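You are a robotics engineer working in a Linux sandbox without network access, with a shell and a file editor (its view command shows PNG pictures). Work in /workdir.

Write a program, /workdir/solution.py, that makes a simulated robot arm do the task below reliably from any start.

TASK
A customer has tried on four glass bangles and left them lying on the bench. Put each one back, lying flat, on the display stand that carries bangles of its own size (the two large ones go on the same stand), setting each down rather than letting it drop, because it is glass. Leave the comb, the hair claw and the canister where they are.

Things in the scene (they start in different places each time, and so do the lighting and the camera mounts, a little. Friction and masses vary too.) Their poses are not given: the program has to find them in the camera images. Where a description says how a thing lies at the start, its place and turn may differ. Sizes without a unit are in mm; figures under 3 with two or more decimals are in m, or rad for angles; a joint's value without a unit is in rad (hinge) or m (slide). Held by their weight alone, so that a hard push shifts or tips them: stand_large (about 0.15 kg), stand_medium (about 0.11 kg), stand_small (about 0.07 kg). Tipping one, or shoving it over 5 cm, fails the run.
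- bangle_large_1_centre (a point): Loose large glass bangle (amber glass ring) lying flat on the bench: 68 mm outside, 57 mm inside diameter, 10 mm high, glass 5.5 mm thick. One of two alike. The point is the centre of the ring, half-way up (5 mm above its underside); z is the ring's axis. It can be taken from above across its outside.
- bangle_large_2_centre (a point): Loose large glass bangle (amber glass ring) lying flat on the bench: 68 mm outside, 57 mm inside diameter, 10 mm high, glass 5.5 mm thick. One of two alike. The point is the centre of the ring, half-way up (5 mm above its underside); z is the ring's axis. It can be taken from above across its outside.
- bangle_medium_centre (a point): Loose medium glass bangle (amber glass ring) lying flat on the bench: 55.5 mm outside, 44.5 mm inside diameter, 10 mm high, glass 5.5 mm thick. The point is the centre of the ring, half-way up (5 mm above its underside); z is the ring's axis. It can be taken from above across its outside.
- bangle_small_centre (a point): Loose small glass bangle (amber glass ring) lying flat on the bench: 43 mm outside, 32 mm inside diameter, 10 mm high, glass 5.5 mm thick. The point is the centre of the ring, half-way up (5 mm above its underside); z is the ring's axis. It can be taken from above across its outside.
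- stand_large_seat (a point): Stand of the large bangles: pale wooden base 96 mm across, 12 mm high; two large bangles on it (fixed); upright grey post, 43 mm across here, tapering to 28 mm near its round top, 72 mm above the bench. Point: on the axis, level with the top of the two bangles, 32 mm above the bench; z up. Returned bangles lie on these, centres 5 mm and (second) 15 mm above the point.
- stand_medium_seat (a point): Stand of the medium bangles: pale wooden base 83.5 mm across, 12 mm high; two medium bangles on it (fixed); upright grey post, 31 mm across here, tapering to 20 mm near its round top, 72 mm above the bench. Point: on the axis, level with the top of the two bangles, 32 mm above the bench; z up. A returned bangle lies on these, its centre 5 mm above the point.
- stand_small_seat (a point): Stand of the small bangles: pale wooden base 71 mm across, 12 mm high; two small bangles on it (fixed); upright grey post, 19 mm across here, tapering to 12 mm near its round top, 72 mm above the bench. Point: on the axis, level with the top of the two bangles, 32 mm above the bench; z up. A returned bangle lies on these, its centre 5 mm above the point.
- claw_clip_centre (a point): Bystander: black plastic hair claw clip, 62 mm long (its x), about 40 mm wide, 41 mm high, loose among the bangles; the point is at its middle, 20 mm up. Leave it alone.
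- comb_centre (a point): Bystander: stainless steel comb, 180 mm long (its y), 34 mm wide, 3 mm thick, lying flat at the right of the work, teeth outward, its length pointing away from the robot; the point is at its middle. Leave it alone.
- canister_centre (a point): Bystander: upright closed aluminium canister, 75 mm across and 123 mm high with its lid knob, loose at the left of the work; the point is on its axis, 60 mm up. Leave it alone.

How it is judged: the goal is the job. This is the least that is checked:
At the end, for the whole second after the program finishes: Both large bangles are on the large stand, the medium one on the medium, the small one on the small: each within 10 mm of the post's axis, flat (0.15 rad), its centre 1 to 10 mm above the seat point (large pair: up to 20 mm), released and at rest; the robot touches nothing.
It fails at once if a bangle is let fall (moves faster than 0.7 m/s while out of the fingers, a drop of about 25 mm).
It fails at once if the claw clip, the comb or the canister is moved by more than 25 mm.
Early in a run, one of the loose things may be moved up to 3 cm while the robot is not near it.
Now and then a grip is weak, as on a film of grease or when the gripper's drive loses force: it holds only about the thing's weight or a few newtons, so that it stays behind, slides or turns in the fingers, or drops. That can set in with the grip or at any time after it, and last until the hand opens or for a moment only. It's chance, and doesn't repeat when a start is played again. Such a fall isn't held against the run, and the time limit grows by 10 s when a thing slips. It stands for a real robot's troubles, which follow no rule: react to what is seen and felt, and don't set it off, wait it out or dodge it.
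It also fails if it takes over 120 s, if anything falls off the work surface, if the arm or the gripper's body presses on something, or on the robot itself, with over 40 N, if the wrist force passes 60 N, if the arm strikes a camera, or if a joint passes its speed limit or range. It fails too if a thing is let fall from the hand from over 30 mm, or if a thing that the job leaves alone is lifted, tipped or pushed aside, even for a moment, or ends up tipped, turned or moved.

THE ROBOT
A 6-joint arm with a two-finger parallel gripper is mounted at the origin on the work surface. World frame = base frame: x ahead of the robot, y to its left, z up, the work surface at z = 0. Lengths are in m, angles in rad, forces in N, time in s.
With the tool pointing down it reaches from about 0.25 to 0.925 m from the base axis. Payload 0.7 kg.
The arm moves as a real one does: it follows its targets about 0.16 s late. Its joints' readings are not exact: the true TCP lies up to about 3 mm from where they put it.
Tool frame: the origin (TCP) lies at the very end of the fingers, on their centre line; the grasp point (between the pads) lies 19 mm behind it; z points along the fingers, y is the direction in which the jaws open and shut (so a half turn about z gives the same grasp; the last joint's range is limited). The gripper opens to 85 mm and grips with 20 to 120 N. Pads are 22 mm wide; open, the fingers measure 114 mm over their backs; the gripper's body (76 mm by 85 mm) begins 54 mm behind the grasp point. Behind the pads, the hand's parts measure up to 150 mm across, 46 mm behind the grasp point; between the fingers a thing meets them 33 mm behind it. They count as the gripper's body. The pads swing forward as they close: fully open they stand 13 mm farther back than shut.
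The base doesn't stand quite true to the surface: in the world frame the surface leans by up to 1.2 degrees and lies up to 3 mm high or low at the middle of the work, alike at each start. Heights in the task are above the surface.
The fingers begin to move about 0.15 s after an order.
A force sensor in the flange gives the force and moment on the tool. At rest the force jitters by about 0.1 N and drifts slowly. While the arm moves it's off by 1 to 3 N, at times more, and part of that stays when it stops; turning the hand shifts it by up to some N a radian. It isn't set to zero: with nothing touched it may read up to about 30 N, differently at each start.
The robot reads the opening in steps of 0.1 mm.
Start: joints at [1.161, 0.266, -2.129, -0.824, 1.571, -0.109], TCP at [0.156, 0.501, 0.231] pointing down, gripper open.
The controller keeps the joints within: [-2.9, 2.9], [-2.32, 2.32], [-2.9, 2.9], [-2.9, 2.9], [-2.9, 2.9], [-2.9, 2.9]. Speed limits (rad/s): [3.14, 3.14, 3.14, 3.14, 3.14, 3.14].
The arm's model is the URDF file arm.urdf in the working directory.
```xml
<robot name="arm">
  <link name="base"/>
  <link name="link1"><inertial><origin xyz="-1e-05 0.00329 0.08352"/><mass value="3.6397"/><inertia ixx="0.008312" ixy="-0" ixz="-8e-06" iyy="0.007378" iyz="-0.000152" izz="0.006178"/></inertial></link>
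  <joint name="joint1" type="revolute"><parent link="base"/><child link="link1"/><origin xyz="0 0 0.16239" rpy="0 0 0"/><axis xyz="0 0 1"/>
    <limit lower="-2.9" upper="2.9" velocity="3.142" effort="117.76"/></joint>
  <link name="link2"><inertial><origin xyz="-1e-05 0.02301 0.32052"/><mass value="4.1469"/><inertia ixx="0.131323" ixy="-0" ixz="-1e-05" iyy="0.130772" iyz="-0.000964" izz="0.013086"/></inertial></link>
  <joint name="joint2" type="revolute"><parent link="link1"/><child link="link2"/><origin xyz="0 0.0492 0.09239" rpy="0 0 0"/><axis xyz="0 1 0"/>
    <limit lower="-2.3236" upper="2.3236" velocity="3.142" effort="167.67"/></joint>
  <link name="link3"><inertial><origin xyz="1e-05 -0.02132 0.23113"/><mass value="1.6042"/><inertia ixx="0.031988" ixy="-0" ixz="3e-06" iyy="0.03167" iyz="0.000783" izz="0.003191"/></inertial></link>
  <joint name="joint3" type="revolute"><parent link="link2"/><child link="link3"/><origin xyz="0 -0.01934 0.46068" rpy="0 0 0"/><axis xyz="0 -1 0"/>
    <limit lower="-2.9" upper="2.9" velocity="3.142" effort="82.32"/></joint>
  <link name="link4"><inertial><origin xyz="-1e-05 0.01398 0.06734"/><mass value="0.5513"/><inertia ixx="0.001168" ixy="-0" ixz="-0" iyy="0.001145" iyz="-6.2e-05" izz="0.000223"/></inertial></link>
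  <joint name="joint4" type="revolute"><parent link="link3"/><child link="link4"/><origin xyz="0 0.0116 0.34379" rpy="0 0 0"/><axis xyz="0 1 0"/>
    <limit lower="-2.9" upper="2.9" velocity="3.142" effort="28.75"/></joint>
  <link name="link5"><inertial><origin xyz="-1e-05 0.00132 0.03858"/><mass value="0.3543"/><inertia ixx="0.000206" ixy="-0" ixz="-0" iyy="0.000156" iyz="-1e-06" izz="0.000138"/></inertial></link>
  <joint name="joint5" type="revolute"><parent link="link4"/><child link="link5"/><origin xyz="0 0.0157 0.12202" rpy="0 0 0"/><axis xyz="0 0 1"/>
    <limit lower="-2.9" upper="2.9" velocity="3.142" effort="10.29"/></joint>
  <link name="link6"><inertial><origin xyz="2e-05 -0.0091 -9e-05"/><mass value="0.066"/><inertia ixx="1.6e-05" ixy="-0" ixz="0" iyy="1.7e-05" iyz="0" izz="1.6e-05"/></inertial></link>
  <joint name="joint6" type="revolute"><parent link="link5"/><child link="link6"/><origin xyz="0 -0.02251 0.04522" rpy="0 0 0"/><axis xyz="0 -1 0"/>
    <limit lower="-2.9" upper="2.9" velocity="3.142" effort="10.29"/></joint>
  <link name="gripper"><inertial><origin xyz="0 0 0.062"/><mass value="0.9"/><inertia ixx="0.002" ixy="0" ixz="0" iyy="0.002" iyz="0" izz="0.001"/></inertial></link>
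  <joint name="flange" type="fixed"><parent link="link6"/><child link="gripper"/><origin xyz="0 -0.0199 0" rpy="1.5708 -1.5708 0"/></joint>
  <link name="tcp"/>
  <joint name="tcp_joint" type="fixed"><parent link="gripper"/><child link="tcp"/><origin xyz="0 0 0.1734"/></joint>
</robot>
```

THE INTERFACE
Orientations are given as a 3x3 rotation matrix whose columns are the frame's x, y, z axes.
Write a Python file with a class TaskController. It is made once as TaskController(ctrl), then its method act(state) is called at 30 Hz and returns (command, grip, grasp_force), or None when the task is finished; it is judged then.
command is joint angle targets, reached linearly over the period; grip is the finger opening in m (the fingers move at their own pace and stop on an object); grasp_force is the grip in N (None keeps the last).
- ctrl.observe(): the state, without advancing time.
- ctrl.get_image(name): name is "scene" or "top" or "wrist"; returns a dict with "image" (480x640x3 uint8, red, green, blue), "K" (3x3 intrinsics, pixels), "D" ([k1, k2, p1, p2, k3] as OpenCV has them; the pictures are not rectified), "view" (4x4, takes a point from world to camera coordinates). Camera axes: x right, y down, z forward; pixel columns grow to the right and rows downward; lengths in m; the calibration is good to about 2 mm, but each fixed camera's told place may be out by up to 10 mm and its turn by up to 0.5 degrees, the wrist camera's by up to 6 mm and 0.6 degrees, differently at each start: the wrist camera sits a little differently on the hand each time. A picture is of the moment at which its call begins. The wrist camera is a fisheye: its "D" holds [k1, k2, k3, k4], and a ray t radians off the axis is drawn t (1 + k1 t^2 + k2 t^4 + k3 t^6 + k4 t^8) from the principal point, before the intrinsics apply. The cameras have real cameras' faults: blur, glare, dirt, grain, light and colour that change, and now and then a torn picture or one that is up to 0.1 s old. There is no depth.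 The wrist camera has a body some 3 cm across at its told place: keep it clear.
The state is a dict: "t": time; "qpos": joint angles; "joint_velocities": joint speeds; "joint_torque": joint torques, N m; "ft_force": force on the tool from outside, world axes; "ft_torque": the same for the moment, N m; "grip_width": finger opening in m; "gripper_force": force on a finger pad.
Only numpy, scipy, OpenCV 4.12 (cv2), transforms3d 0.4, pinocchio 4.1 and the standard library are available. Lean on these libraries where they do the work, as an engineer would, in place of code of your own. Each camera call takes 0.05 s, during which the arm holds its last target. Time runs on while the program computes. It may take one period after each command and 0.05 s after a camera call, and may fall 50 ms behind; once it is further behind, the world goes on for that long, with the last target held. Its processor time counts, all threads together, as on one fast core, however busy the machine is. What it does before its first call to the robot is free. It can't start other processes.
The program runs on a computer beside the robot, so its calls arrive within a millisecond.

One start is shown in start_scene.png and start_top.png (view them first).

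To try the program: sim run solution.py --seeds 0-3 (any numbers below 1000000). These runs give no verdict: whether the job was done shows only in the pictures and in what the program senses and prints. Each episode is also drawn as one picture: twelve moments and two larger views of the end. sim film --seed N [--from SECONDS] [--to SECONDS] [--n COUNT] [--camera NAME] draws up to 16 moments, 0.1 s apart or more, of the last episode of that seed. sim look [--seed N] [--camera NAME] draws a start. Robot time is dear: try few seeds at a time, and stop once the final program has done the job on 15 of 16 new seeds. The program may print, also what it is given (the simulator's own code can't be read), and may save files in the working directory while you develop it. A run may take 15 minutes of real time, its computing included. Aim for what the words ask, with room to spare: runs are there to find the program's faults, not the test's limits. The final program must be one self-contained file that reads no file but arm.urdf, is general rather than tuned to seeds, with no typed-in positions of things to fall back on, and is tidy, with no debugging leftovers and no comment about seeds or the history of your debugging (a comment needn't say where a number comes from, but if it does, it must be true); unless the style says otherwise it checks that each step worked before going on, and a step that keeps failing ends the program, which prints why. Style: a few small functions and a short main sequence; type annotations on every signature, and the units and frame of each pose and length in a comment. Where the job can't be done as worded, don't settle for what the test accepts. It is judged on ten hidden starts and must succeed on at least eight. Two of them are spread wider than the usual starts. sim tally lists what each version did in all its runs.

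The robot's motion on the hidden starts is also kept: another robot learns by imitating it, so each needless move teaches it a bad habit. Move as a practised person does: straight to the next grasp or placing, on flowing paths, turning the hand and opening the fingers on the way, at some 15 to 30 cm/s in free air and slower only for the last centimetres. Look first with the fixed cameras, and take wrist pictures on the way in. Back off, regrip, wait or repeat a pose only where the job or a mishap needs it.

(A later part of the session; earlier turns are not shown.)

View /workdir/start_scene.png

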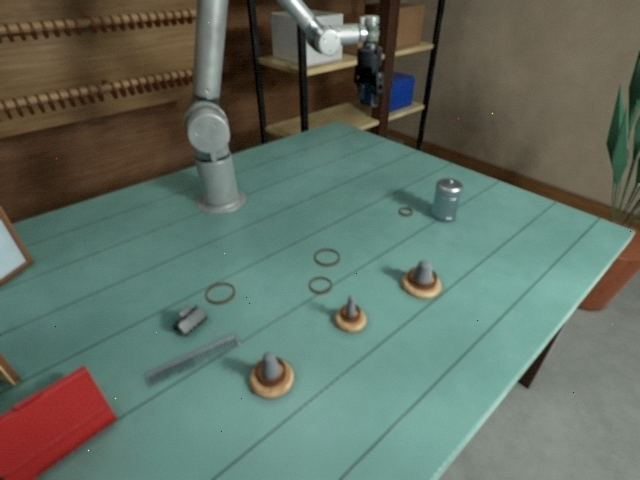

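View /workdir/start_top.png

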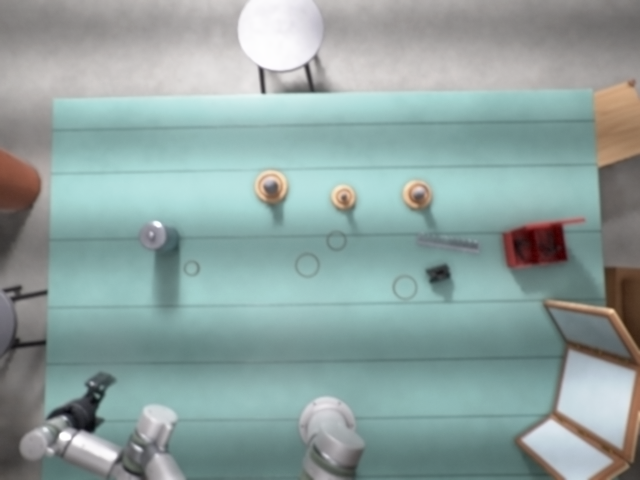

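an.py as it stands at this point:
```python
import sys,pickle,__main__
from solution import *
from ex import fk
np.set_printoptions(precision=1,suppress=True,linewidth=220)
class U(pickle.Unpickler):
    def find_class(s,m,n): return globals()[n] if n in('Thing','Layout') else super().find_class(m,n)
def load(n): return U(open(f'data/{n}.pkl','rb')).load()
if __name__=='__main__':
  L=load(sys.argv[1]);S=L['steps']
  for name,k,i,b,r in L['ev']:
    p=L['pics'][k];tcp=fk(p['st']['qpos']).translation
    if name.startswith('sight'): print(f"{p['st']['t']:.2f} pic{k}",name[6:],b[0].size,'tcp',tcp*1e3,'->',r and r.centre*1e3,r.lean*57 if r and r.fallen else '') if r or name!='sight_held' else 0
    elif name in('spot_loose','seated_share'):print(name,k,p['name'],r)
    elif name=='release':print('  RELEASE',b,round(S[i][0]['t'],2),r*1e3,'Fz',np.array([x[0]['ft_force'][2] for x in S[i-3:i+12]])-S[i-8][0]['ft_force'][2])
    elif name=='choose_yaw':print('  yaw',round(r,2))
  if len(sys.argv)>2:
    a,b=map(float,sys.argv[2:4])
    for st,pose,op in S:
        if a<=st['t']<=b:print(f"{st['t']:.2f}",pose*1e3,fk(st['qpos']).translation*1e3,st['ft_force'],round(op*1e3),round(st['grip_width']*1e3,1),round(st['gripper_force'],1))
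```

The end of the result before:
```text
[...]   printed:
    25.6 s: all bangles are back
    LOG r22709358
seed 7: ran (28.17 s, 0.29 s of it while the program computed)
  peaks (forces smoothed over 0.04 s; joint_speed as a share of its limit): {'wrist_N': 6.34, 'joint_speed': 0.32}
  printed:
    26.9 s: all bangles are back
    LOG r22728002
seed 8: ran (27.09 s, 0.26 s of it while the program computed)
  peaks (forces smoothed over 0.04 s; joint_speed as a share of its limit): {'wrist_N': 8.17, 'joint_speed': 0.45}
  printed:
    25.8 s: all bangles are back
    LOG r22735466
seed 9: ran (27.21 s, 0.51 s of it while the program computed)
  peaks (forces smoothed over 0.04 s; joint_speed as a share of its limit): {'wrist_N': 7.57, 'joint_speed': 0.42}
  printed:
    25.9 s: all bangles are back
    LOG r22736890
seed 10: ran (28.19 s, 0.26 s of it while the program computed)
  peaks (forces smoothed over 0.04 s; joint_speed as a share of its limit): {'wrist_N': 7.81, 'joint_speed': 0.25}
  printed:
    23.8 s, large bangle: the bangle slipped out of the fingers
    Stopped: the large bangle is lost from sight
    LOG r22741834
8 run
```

```bash
cd /workdir; python3 an.py r22718407 24.3 25.7 | tail -68 | cut -c1-170; for a in "r22723982 22.3 23.1" "r22723982 24.9 25.5" "r22720989 23.1 23.7" "r22741834 23.1 24.1"; do echo $a; python3 an.py $a | grep -E '^[0-9.]+ \[|spot|seated' | cut -c1-170; done
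```

```bash
cd /workdir; sim film --seed 10 --from 22.8 --to 27 --n 12 --camera wrist; ls pics | tail -20
```

```text
20.09 pic38 stand large tcp [705.3 -63.4 101.4] -> [709.2 -57.8  -2.3] 
20.27 pic39 stand large tcp [707.4 -60.   90.3] -> [709.1 -57.9  -1.8] 
20.46 pic40 stand large tcp [709.3 -58.5  72.2] -> [709.2 -58.   -2. ] 
  RELEASE large 21.54 [709.4 -57.9  24.8] Fz [0.3 0.4 1.1 3.6 4.5 4.8 4.9 4.9 0.4 1.  0.1 1.3 0.4 0.9 0.1]
  yaw -1.51
23.12 pic42 bangle large tcp [530.   56.  103.5] -> [464.4  90.9   6.1] 
23.31 pic43 bangle large tcp [506.1  70.6 103.7] -> [464.2  90.8   6.1] 
  yaw -1.51
23.49 pic44 bangle large tcp [486.8  80.1 104. ] -> [464.1  90.8   5.8] 
23.68 pic45 bangle large tcp [474.6  86.5 103.4] -> [464.1  90.7   5.7] 
23.86 pic46 bangle large tcp [468.4  89.9  86.7] -> [464.1  90.6   6.1] 
24.04 pic47 bangle large tcp [466.4  90.7  60.3] -> [464.1  90.4   6.1] 
  yaw -1.78
spot_loose 48 wrist (array([0.5, 0.1, 0. ]), 0.9995342913316916)
  yaw -1.51
25.77 pic49 bangle large tcp [464.   90.6  74.4] -> [467.3  90.    5.3] [0.6 0.6]
25.96 pic50 bangle large tcp [463.9  91.   78.8] -> [467.2  90.1   5.1] [0.4 0.8]
  yaw -1.51
26.14 pic51 bangle large tcp [466.4  92.3  81.2] -> [467.3  90.1   5. ] [0.7 1.2]
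26.32 pic52 bangle large tcp [468.3  91.4  68.4] -> [467.2  90.1   5.1] [1.3 1.1]
26.51 pic53 bangle large tcp [468.6  91.2  42.5] -> [467.2  90.    5.3] [1.5 2. ]
  yaw -1.78
28.73 pic54 stand large tcp [663.9 -29.2 106.7] -> [709.  -58.4  -0.1] 
28.91 pic55 stand large tcp [686.7 -43.6 106.4] -> [709.1 -58.   -1.1] 
29.09 pic56 stand large tcp [699.6 -51.8 106. ] -> [709.1 -57.9  -1. ] 
29.27 pic57 stand large tcp [705.6 -56.   94.9] -> [709.1 -58.   -1.2] 
29.46 pic58 stand large tcp [707.9 -57.3  76.2] -> [709.1 -58.1  -0.9] 
  RELEASE large 30.64 [709.6 -58.   34.8] Fz [-0.   0.3  1.7  3.5  4.4  4.8  4.4  4.7  0.6  1.2  0.4  0.8  1.   1.5  0.2]
24.32 [  464.1    90.5     1.9 -1509.5    -0.      0.2] [465.1  90.7  22.5] [ 4.3 -2.8  0.1] 84 84.0 0.0
24.36 [  464.1    90.5     0.2 -1509.5    -0.      0.2] [464.6  90.6  18.5] [ 4.3 -3.4 -0.3] 84 84.0 0.0
24.39 [  464.1    90.5    -1.2 -1509.5    -0.      0.2] [464.1  90.6  14.8] [ 4.4 -2.8 -0. ] 84 84.0 0.0
24.43 [  464.1    90.5    -2.2 -1509.5    -0.      0.2] [463.6  90.6  11.5] [ 3.6 -3.   0.6] 84 84.0 0.0
24.46 [  464.1    90.5    -3.  -1509.5    -0.      0.2] [463.1  90.5   8.6] [ 3.9 -2.8  0.5] 84 84.0 0.0
24.49 [  464.1    90.5    -3.5 -1509.5    -0.      0.2] [462.6  90.5   5.9] [ 3.8 -2.8  0.8] 84 84.0 0.0
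24.52 [  464.1    90.5    -3.9 -1509.5    -0.      0.2] [462.1  90.5   3.6] [ 3.7 -3.   0.4] 84 84.0 0.0
24.56 [  464.1    90.5    -4.2 -1509.5    -0.      0.2] [462.   90.5   1.7] [ 4.  -2.5  0.3] 56 84.0 0.0
24.59 [  464.1    90.5    -4.2 -1509.5    -0.      0.2] [462.2  90.5   0.2] [ 4.2 -2.9  0.8] 56 84.0 0.0
24.62 [  464.1    90.5    -4.2 -1509.5    -0.      0.2] [462.5  90.5  -0.9] [ 4.2 -2.9  0.2] 56 84.0 0.0
24.66 [  464.1    90.5    -4.2 -1509.5    -0.      0.2] [462.8  90.5  -1.8] [ 3.8 -2.7  0.5] 56 84.0 0.0
24.69 [  464.1    90.5    -4.2 -1509.5    -0.      0.2] [463.   90.5  -2.4] [ 4.2 -2.9  0.5] 56 84.0 0.0
24.73 [  464.1    90.5    -4.2 -1509.5    -0.      0.2] [463.2  90.5  -2.9] [ 3.7 -2.9  0. ] 56 82.6 0.0
24.76 [  464.1    90.5    -4.2 -1509.5    -0.      0.2] [463.4  90.6  -3.2] [ 3.8 -3.3  0.5] 56 78.4 0.0
24.79 [  464.1    90.5    -4.2 -1509.5    -0.      0.2] [463.5  90.6  -3.4] [ 3.6 -3.   0.4] 56 74.0 0.0
24.82 [  464.1    90.5    -4.2 -1509.5    -0.      0.2] [463.7  90.6  -3.5] [ 4.1 -2.8  0.1] 56 69.4 0.0
24.86 [  464.1    90.5    -2.7 -1509.5    -0.      0.2] [464.3  90.6  -3.1] [ 4.9 -2.   7.6] 56 66.9 27.5
24.89 [  464.1    90.5     0.2 -1509.5    -0.      0.2] [464.5  90.6  -3. ] [ 3.8 -2.9  4. ] 56 66.9 27.3
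24.93 [  464.1    90.5     4.5 -1509.5    -0.      0.2] [464.5  90.6  -3. ] [ 3.2 -2.7  4.4] 56 66.9 27.3
24.96 [  464.1    90.5    10.3 -1509.5    -0.      0.2] [464.5  90.6  -3. ] [ 3.3 -3.1  4.6] 56 66.9 27.4
24.99 [  464.1    90.5    16.9 -1509.5    -0.      0.2] [464.3  90.6  -3. ] [ 4.5 -2.3  1.8] 56 66.8 27.4
25.02 [  464.1    90.5    23.6 -1509.5    -0.      0.2] [463.6  90.6  -2.7] [ 4.3 -2.5 -1. ] 56 66.8 28.1
25.06 [  464.1    90.5    30.3 -1509.5    -0.      0.2] [463.2  90.5  -1. ] [ 3.7 -2.  -1.6] 56 66.8 28.1
25.09 [  464.1    90.5    36.9 -1509.5    -0.      0.2] [463.4  90.6   2.4] [ 4.1 -2.8 -1.6] 56 66.8 28.1
25.12 [  464.1    90.5    43.6 -1509.5    -0.      0.2] [464.1  90.6   7.2] [ 4.1 -2.3 -1.9] 56 67.7 6.4
25.16 [  464.1    90.5    50.3 -1509.5    -0.      0.2] [464.9  90.7  12.8] [ 4.2 -2.7 -1.5] 56 67.9 2.8
25.19 [  464.1    90.5    56.9 -1509.5    -0.      0.2] [465.7  90.7  19. ] [ 4.3 -2.5 -0.2] 56 68.0 1.2
25.23 [  464.1    90.5    63.5 -1509.5    -0.      0.2] [466.4  90.8  25.5] [ 4.9 -2.8 -0.7] 56 66.8 0.0
25.26 [  464.1    90.5    68.5 -1509.5    -0.      0.2] [466.8  90.8  32.2] [ 5.  -3.8 -0.4] 84 62.3 0.0
25.29 [  464.1    90.5    72.1 -1509.5    -0.      0.2] [467.   90.8  38.9] [ 5.2 -2.5  0.2] 84 57.5 0.0
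25.32 [  464.1    90.5    74.3 -1509.5    -0.      0.2] [467.   90.8  45.5] [ 4.4 -2.6  1.1] 84 56.1 0.0
25.36 [  464.1    90.5    75.  -1509.5    -0.      0.2] [466.9  90.8  51.9] [ 5.1 -3.1  0.6] 84 56.0 0.0
25.39 [  464.1    90.5    75.  -1509.5    -0.      0.2] [466.7  90.8  57.7] [ 4.5 -2.4  1. ] 84 56.0 0.0
25.43 [  464.1    90.5    75.  -1509.5    -0.      0.2] [466.6  90.8  62.8] [ 3.6 -2.6  1.4] 84 57.4 0.0
25.46 [  464.1    90.5    75.  -1509.5    -0.      0.2] [466.4  90.8  66.8] [ 4.  -2.6  1.2] 84 61.8 0.0
25.49 [  464.1    90.5    75.  -1509.5    -0.      0.2] [466.2  90.8  69.7] [ 4.2 -3.3  0.7] 84 66.6 0.0
25.52 [  464.1    90.5    75.  -1509.5    -0.      0.2] [465.9  90.8  71.5] [ 4.3 -3.1  0.6] 84 71.2 0.0
25.56 [  464.1    90.5    75.  -1509.5    -0.      0.2] [465.6  90.7  72.6] [ 4.5 -2.8  0.4] 84 75.7 0.0
25.59 [  464.6    90.4    76.4 -1509.9    -0.      0.1] [465.3  90.7  73.2] [ 4.  -3.   0.4] 84 80.2 0.0
25.68 [  465.1    90.3    77.9 -1510.4    -0.      0.1] [464.8  90.7  73.7] [ 4.4 -3.1  0.3] 84 84.0 0.0
r22723982 22.3 23.1
spot_loose 42 wrist (array([ 0.6, -0. ,  0. ]), 0.9996194335073716)
spot_loose 48 wrist (array([ 0.6, -0. ,  0. ]), 0.9995395256220395)
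22.30 [569.6 -36.2  -4.7 -87.2   0.    0.2] [567.  -35.5  -1.1] [-14.1   4.   -5. ] 56 84.0 0.0
22.33 [569.6 -36.2  -4.7 -87.2   0.    0.2] [567.2 -35.6  -2.3] [-14.    3.9  -5. ] 56 84.0 0.0
22.37 [569.6 -36.2  -4.7 -87.2   0.    0.2] [567.5 -35.7  -3.2] [-12.9   4.5  -4.6] 56 84.0 0.0
22.40 [569.6 -36.2  -4.7 -87.2   0.    0.2] [567.9 -35.8  -3.8] [-13.9   4.2  -4. ] 56 84.0 0.0
22.43 [569.6 -36.2  -4.7 -87.2   0.    0.2] [568.2 -35.9  -4.2] [-13.7   4.6  -4.3] 56 84.0 0.0
22.47 [569.6 -36.2  -4.7 -87.2   0.    0.2] [568.5 -36.   -4.4] [-14.2   4.2  -4.6] 56 82.6 0.0
22.50 [569.6 -36.2  -4.7 -87.2   0.    0.2] [568.8 -36.   -4.5] [-14.    4.3  -4.2] 56 78.4 0.0
22.53 [569.6 -36.2  -4.7 -87.2   0.    0.2] [568.9 -36.1  -4.5] [-13.9   4.4  -4.5] 56 74.0 0.0
22.57 [569.6 -36.2  -4.7 -87.2   0.    0.2] [569.1 -36.1  -4.5] [-14.2   4.2  -4.4] 56 69.4 0.1
22.60 [569.6 -36.2  -3.3 -87.2   0.    0.2] [570.  -36.2  -3.9] [-13.6   4.4   1.8] 56 66.9 27.5
22.63 [569.6 -36.2  -0.4 -87.2   0.    0.2] [570.2 -36.3  -3.8] [-14.3   4.   -3.1] 56 66.8 28.0
22.67 [569.6 -36.2   3.9 -87.2   0.    0.2] [570.2 -36.3  -3.8] [-14.3   4.3  -3. ] 56 66.8 28.0
22.70 [569.6 -36.2   9.7 -87.2   0.    0.2] [570.2 -36.3  -3.8] [-14.6   4.5  -2.8] 56 66.8 28.0
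22.73 [569.6 -36.2  16.4 -87.2   0.    0.2] [570.1 -36.3  -3.8] [-13.3   3.9  -1.3] 56 66.8 28.1
22.77 [569.6 -36.2  23.1 -87.2   0.    0.2] [569.4 -36.1  -3.6] [-14.8   4.5  -5.5] 56 66.8 28.0
22.80 [569.6 -36.2  29.7 -87.2   0.    0.2] [568.8 -36.   -2. ] [-15.2   4.3  -6. ] 56 66.8 28.0
22.83 [569.6 -36.2  36.4 -87.2   0.    0.2] [568.9 -36.1   1.4] [-15.    3.5  -6.4] 56 67.4 17.5
22.87 [569.6 -36.2  43.1 -87.2   0.    0.2] [569.5 -36.2   6.3] [-14.3   3.8  -5.5] 56 68.4 4.6
22.90 [569.6 -36.2  49.7 -87.2   0.    0.2] [570.3 -36.3  12.1] [-13.7   3.9  -5.3] 56 68.7 1.9
22.93 [569.6 -36.2  56.4 -87.2   0.    0.2] [571.  -36.4  18.5] [-14.2   3.6  -5.4] 56 68.9 0.3
22.97 [569.6 -36.2  62.9 -87.2   0.    0.2] [571.5 -36.5  25.1] [-13.7   3.8  -4.9] 56 67.4 0.0
23.00 [569.6 -36.2  68.1 -87.2   0.    0.2] [571.9 -36.6  31.8] [-14.2   4.3  -4.7] 84 63.0 0.0
23.03 [569.6 -36.2  71.7 -87.2   0.    0.2] [572.1 -36.6  38.5] [-13.8   4.5  -4.5] 84 58.2 0.0
23.07 [569.6 -36.2  73.9 -87.2   0.    0.2] [572.1 -36.6  45.1] [-14.    4.   -5.3] 84 56.3 0.0
23.10 [569.6 -36.2  74.7 -87.2   0.    0.2] [572.  -36.6  51.5] [-14.4   4.4  -4.5] 84 56.0 0.0
r22723982 24.9 25.5
spot_loose 42 wrist (array([ 0.6, -0. ,  0. ]), 0.9996194335073716)
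spot_loose 48 wrist (array([ 0.6, -0. ,  0. ]), 0.9995395256220395)
24.90 [570.6 -36.4  -6.7 -86.5   2.2  80.4] [570.5 -36.3  -6.3] [-14.1   4.5  -4.2] 56 78.4 0.0
24.93 [570.6 -36.4  -6.7 -86.5   2.2  80.4] [570.6 -36.3  -6.3] [-14.2   4.1  -4.3] 56 74.0 0.0
24.97 [570.6 -36.4  -6.7 -86.5   2.2  80.4] [570.6 -36.3  -6.4] [-14.    4.   -4.1] 56 69.4 0.1
25.00 [570.6 -36.4  -5.3 -86.5   2.2  80.4] [571.4 -36.4  -5.8] [-14.3   4.4   4. ] 56 67.2 27.7
25.03 [570.6 -36.4  -2.4 -86.5   2.2  80.4] [571.7 -36.5  -5.8] [-13.9   4.3  -2.7] 56 67.0 28.1
25.07 [570.6 -36.4   2.  -86.5   2.2  80.4] [571.7 -36.5  -5.8] [-14.1   4.2  -2.5] 56 67.0 28.1
25.10 [570.6 -36.4   7.7 -86.5   2.2  80.4] [571.7 -36.5  -5.8] [-14.    4.3  -2.1] 56 67.0 28.1
25.13 [570.6 -36.4  14.4 -86.5   2.2  80.4] [571.5 -36.5  -5.8] [-12.6   4.3  -0.9] 56 67.0 28.2
25.17 [570.6 -36.4  21.1 -86.5   2.2  80.4] [570.7 -36.3  -5.5] [-14.4   4.   -5.5] 56 67.0 28.0
25.20 [570.6 -36.4  27.7 -86.5   2.2  80.4] [570.  -36.2  -3.9] [-14.    4.3  -6.5] 56 67.0 28.0
25.23 [570.6 -36.4  34.4 -86.5   2.2  80.4] [569.9 -36.2  -0.6] [-13.8   4.6  -5.6] 56 67.6 17.2
25.27 [570.6 -36.4  41.1 -86.5   2.2  80.4] [570.3 -36.3   4.3] [-13.3   4.8  -6.1] 56 68.4 5.3
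25.30 [570.6 -36.4  47.7 -86.5   2.2  80.4] [570.8 -36.3  10.1] [-13.8   4.5  -5.7] 56 68.8 1.4
25.33 [570.6 -36.4  54.4 -86.5   2.2  80.4] [571.3 -36.4  16.4] [-13.3   3.9  -5.5] 56 68.6 0.3
25.37 [570.6 -36.4  61.1 -86.5   2.2  80.4] [571.6 -36.5  22.9] [-13.5   3.9  -4.5] 56 65.9 0.0
25.40 [570.6 -36.4  66.3 -86.5   2.2  80.4] [571.7 -36.5  29.5] [-13.8   4.5  -5. ] 84 61.0 0.0
25.43 [570.6 -36.4  70.1 -86.5   2.2  80.4] [571.6 -36.5  36. ] [-13.5   4.   -5. ] 84 56.8 0.0
25.47 [570.6 -36.4  72.4 -86.5   2.2  80.4] [571.4 -36.4  42.5] [-14.6   3.7  -5.1] 84 56.0 0.0
25.50 [570.6 -36.4  73.3 -86.5   2.2  80.4] [571.  -36.4  48.7] [-14.5   3.4  -4.3] 84 56.0 0.0
r22720989 23.1 23.7
spot_loose 45 wrist (array([ 0.5, -0.2,  0. ]), 0.9994272047540943)
23.11 [ 502.  -215.7   -2.1 -354.3    0.1    0.2] [ 500.8 -215.    -1.7] [  7.7 -17.2  -3.5] 56 82.6 0.0
23.14 [ 502.  -215.7   -2.1 -354.3    0.1    0.2] [ 501.1 -215.1   -1.9] [  7.  -17.3  -3.2] 56 78.4 0.0
23.18 [ 502.  -215.7   -2.1 -354.3    0.1    0.2] [ 501.2 -215.3   -1.9] [  7.1 -17.1  -2.9] 56 74.0 0.0
23.21 [ 502.  -215.7   -2.1 -354.3    0.1    0.2] [ 501.4 -215.4   -1.9] [  7.3 -17.   -2.8] 56 69.4 0.0
23.24 [ 502.  -215.7   -0.7 -354.3    0.1    0.2] [ 502.1 -215.7   -1.4] [  8.  -17.7   2. ] 56 66.7 28.4
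23.27 [ 502.  -215.7    2.2 -354.3    0.1    0.2] [ 502.4 -215.9   -1.3] [  7.6 -17.2  -2.4] 56 66.7 27.9
23.31 [ 502.  -215.7    6.5 -354.3    0.1    0.2] [ 502.4 -215.9   -1.3] [  6.9 -17.   -2.4] 56 66.7 27.9
23.34 [ 502.  -215.7   12.3 -354.3    0.1    0.2] [ 502.4 -215.9   -1.3] [  7.  -16.8  -1.6] 56 66.7 28.0
23.38 [ 502.  -215.7   19.  -354.3    0.1    0.2] [ 502.2 -215.8   -1.3] [  7.7 -17.4   0.2] 56 66.7 28.1
23.41 [ 502.  -215.7   25.6 -354.3    0.1    0.2] [ 501.6 -215.5   -1. ] [  7.3 -17.2  -4.6] 56 66.7 28.0
23.44 [ 502.  -215.7   32.3 -354.3    0.1    0.2] [ 501.1 -215.2    0.6] [  7.4 -17.4  -5.3] 56 66.7 28.0
23.48 [ 502.  -215.7   39.  -354.3    0.1    0.2] [ 501.2 -215.3    4. ] [  6.5 -16.8  -4.5] 56 66.8 24.9
23.51 [ 502.  -215.7   45.6 -354.3    0.1    0.2] [ 501.7 -215.5    8.9] [  7.1 -16.6  -4.3] 56 67.7 5.6
23.54 [ 502.  -215.7   52.3 -354.3    0.1    0.2] [ 502.3 -215.9   14.6] [  6.4 -16.6  -4.9] 56 67.9 2.1
23.57 [ 502.  -215.7   59.  -354.3    0.1    0.2] [ 502.9 -216.2   20.9] [  6.5 -17.9  -3.1] 56 67.9 0.0
23.61 [ 502.  -215.7   65.3 -354.3    0.1    0.2] [ 503.4 -216.5   27.5] [  5.9 -18.   -4.1] 56 65.9 0.0
23.64 [ 502.  -215.7   70.2 -354.3    0.1    0.2] [ 503.6 -216.6   34.1] [  6.5 -18.   -3.5] 84 61.4 0.0
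23.68 [ 502.  -215.7   73.7 -354.3    0.1    0.2] [ 503.7 -216.7   40.8] [  6.3 -17.2  -3.8] 84 57.0 0.0
r22741834 23.1 24.1
spot_loose 45 wrist (array([0.4, 0.4, 0. ]), 0.15196214836531857)
seated_share 45 wrist 0.0
spot_loose 46 scene (array([ 0.6, -0.1,  0. ]), 0.10456192248450373)
spot_loose 47 top (array([0.4, 0.2, 0. ]), 0.1329426828888243)
spot_loose 48 wrist (array([0.6, 0.1, 0. ]), 0.1556508201431777)
seated_share 48 wrist 0.59375
spot_loose 49 scene (array([0.4, 0.5, 0. ]), 0.12293652941757173)
spot_loose 50 top (array([0.3, 0.2, 0. ]), 0.17288564875960594)
spot_loose 51 wrist (array([0.5, 0.1, 0. ]), 0.21855758432744735)
seated_share 51 wrist 0.28125
spot_loose 52 scene (array([ 0.6, -0.1,  0. ]), 0.08869629853354548)
spot_loose 53 top (array([0.4, 0.3, 0. ]), 0.12796064032452453)
23.12 [ 487.8   73.7  105.  -987.7    0.     0. ] [469.   24.3 106.2] [ 8.7 21.8 13.4] 56 66.8 28.0
23.16 [ 491.4   82.   105.  -971.6    0.     0. ] [472.7  32.5 106.4] [ 8.1 21.6 12.9] 56 66.8 28.0
23.19 [ 495.1   90.2  105.  -955.4    0.     0. ] [476.4  40.8 106.4] [ 8.5 21.9 12.3] 56 66.8 28.0
23.23 [ 498.7   98.5  105.  -939.2    0.     0. ] [480.   49.  106.4] [ 8.3 22.2 13.3] 56 66.8 28.0
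23.26 [ 502.3  106.8  105.  -923.     0.     0. ] [483.7  57.2 106.4] [ 9.  21.7 12.7] 56 66.8 28.0
23.29 [ 505.9  115.   105.  -906.8    0.     0. ] [487.4  65.5 106.5] [ 8.8 21.8 13.3] 56 66.8 28.0
23.32 [ 509.5  123.3  105.  -890.6    0.     0. ] [491.   73.7 106.5] [ 7.6 21.4 12.8] 56 66.8 28.0
23.36 [ 513.2  131.5  105.  -874.5    0.     0. ] [494.7  81.9 106.5] [ 7.8 21.7 13. ] 56 66.8 28.0
23.39 [ 516.8  139.8  105.  -858.3    0.     0. ] [498.4  90.1 106.5] [ 6.9 22.1 12.1] 56 66.8 28.0
23.43 [ 520.4  148.   105.  -842.1    0.     0. ] [502.1  98.4 106.5] [ 8.1 22.5 11.8] 56 66.8 28.0
23.46 [ 523.8  155.9  105.  -826.7    0.     0. ] [505.7 106.6 106.5] [ 7.9 22.5 12.2] 56 66.8 28.0
23.49 [ 527.   163.2  105.  -812.4    0.     0. ] [509.4 114.8 106.5] [ 8.1 23.  12.4] 56 66.8 28.0
23.52 [ 530.  170.  105. -799.    0.    0.] [513.1 123.1 106.5] [ 7.5 23.5 12.5] 56 66.8 28.0
23.56 [ 532.8  176.3  105.  -786.6    0.     0. ] [516.7 131.2 106.5] [ 8.2 23.4 12.5] 56 66.8 28.0
23.59 [ 535.4  182.1  105.  -775.2    0.     0. ] [520.3 139.2 106.5] [ 8.9 23.1 12.8] 56 66.8 28.0
23.62 [ 537.7  187.5  105.  -764.8    0.     0. ] [523.7 146.8 106.5] [ 8.  22.8 12.8] 56 66.8 28.0
23.66 [ 539.8  192.3  105.  -755.3    0.     0. ] [526.9 154.2 106.5] [ 8.3 22.9 12.8] 56 66.8 28.0
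23.69 [ 541.7  196.7  105.  -746.7    0.     0. ] [529.9 161.1 106.5] [ 8.9 24.4 12.9] 56 67.6 9.3
23.73 [ 543.5  200.6  105.  -739.     0.     0. ] [532.8 167.7 106.5] [ 8.1 23.9 11.9] 56 67.7 5.3
23.81 [ 545.   204.   105.  -732.1    0.     0. ] [538.8 181.5 106.6] [ 7.9 23.9 12.2] 56 66.7 0.0
23.84 [ 546.   206.2  105.  -727.8    0.     0. ] [540.4 185.6 106.5] [ 8.  23.2 12.3] 84 61.9 0.0
23.88 [ 546.4  207.   105.  -726.     0.     0. ] [541.7 189.2 106.3] [ 8.4 22.9 12.1] 84 57.3 0.0
23.91 [ 546.4  207.   105.  -726.     0.     0. ] [542.8 192.6 106.2] [ 8.4 23.1 12.6] 84 56.1 0.0
23.94 [ 546.4  207.   105.  -726.     0.     0. ] [544.  195.9 106. ] [ 8.  24.2 12.4] 84 56.0 0.0
23.98 [ 546.4  207.   105.  -726.     0.     0. ] [545.  198.7 105.9] [ 8.1 23.7 12.1] 84 56.0 0.0
24.01 [ 546.4  207.   105.  -726.     0.     0. ] [545.7 201.  105.8] [ 7.9 23.2 12.8] 84 57.4 0.0
24.04 [ 546.4  207.   105.  -726.     0.     0. ] [546.1 202.7 105.6] [ 7.9 22.7 12.6] 84 61.8 0.0
24.07 [ 546.4  207.   105.  -726.     0.     0. ] [546.3 203.9 105.5] [ 7.7 22.6 12.8] 84 66.6 0.0
```

```text
picture: /workdir/pics/part_0_10.png
film_14_0.png
film_14_1.png
film_17_0.png
film_17_1.png
film_17_2.png
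film_20_0.png
film_20_1.png
film_20_2.png
film_23_0.png
film_23_1.png
film_23_2.png
film_31_10.png
film_31_3.png
film_31_4.png
film_31_5.png
film_31_6.png
film_31_7.png
film_31_8.png
film_31_9.png
part_0_10.png
```

View /workdir/pics/part_0_10.png

```bash
cd /workdir; python3 - <<'E'
from an import *
L=load('r22741834')
ims=[L['pics'][k]['image'] for k in(44,45,48,46,49,53)]
cv2.imwrite('o.png',np.vstack([np.hstack(ims[i:i+3]) for i in(0,3)])[...,::-1])
import re
for n in re.findall(r'LOG (\w+)',open('run.txt').read())+['r22659693','r22660252','r22658254']:
    S=load(n)['steps'];out=[]
    for i in range(1,len(S)-12):
        if S[i][0]['gripper_force']>10 and S[i-1][0]['gripper_force']<=10:
            F=np.array([s[0]['ft_force'][2] for s in S[i-6:i+6]]);out.append(f"w{S[i+2][0]['grip_width']*1e3:.1f} f{S[i+3][0]['gripper_force']:.0f} Fz{F[6]-F[:4].mean():.1f},{F[8:10].mean()-F[:4].mean():.1f}")
    print(n,out)
E
```

View /workdir/o.png

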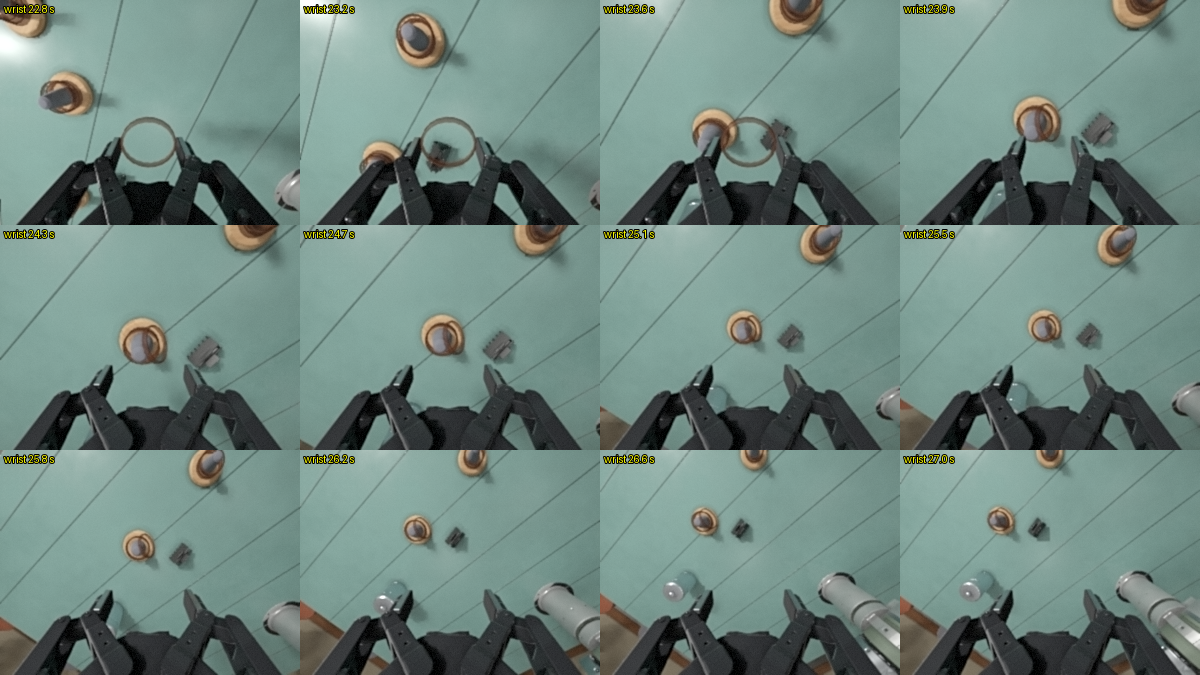

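```text
r22718407 ['w41.4 f25 Fz4.6,1.2', 'w54.3 f26 Fz5.5,1.2', 'w66.9 f28 Fz8.1,3.4', 'w66.9 f27 Fz7.2,4.1', 'w66.9 f28 Fz6.0,3.4']
r22723982 ['w66.7 f28 Fz8.4,3.4', 'w54.2 f27 Fz4.4,0.0', 'w41.4 f25 Fz3.3,2.5', 'w66.8 f28 Fz6.1,1.4', 'w67.0 f28 Fz8.4,2.0', 'w66.9 f29 Fz2.6,0.4']
r22720989 ['w66.8 f27 Fz8.4,5.1', 'w41.5 f25 Fz2.9,0.3', 'w42.0 f26 Fz0.4,5.4', 'w54.2 f26 Fz5.8,1.5', 'w66.7 f28 Fz5.4,1.3', 'w66.8 f29 Fz3.2,1.3']
r22709358 ['w66.8 f27 Fz7.7,3.7', 'w54.2 f26 Fz5.2,3.4', 'w66.8 f26 Fz11.4,7.3', 'w41.5 f25 Fz3.9,0.6']
r22728002 ['w54.1 f26 Fz5.3,3.4', 'w41.5 f25 Fz1.7,0.1', 'w66.8 f28 Fz3.9,-0.2', 'w66.8 f28 Fz7.8,2.8']
r22735466 ['w66.7 f27 Fz9.2,5.0', 'w41.3 f25 Fz4.0,1.2', 'w54.2 f26 Fz5.7,3.0', 'w66.7 f26 Fz10.8,6.8']
r22736890 ['w54.2 f26 Fz7.1,2.3', 'w66.8 f28 Fz3.4,1.3', 'w41.6 f25 Fz0.9,0.2', 'w66.8 f27 Fz8.2,3.7']
r22741834 ['w66.8 f28 Fz4.2,2.1', 'w41.6 f25 Fz3.2,0.5', 'w54.3 f26 Fz5.8,1.1', 'w66.8 f27 Fz10.3,6.0']
r22659693 ['w54.3 f27 Fz2.8,1.3', 'w41.8 f25 Fz2.8,-0.0', 'w66.9 f28 Fz7.8,3.6', 'w67.0 f28 Fz7.1,2.4']
r22660252 ['w54.2 f26 Fz3.6,0.8', 'w66.9 f27 Fz8.1,4.1', 'w41.6 f25 Fz1.8,0.3', 'w66.8 f28 Fz5.8,1.9']
r22658254 ['w41.5 f25 Fz4.0,0.2', 'w54.2 f26 Fz5.6,1.7', 'w66.8 f28 Fz6.2,3.3', 'w66.7 f28 Fz6.3,1.6']
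```

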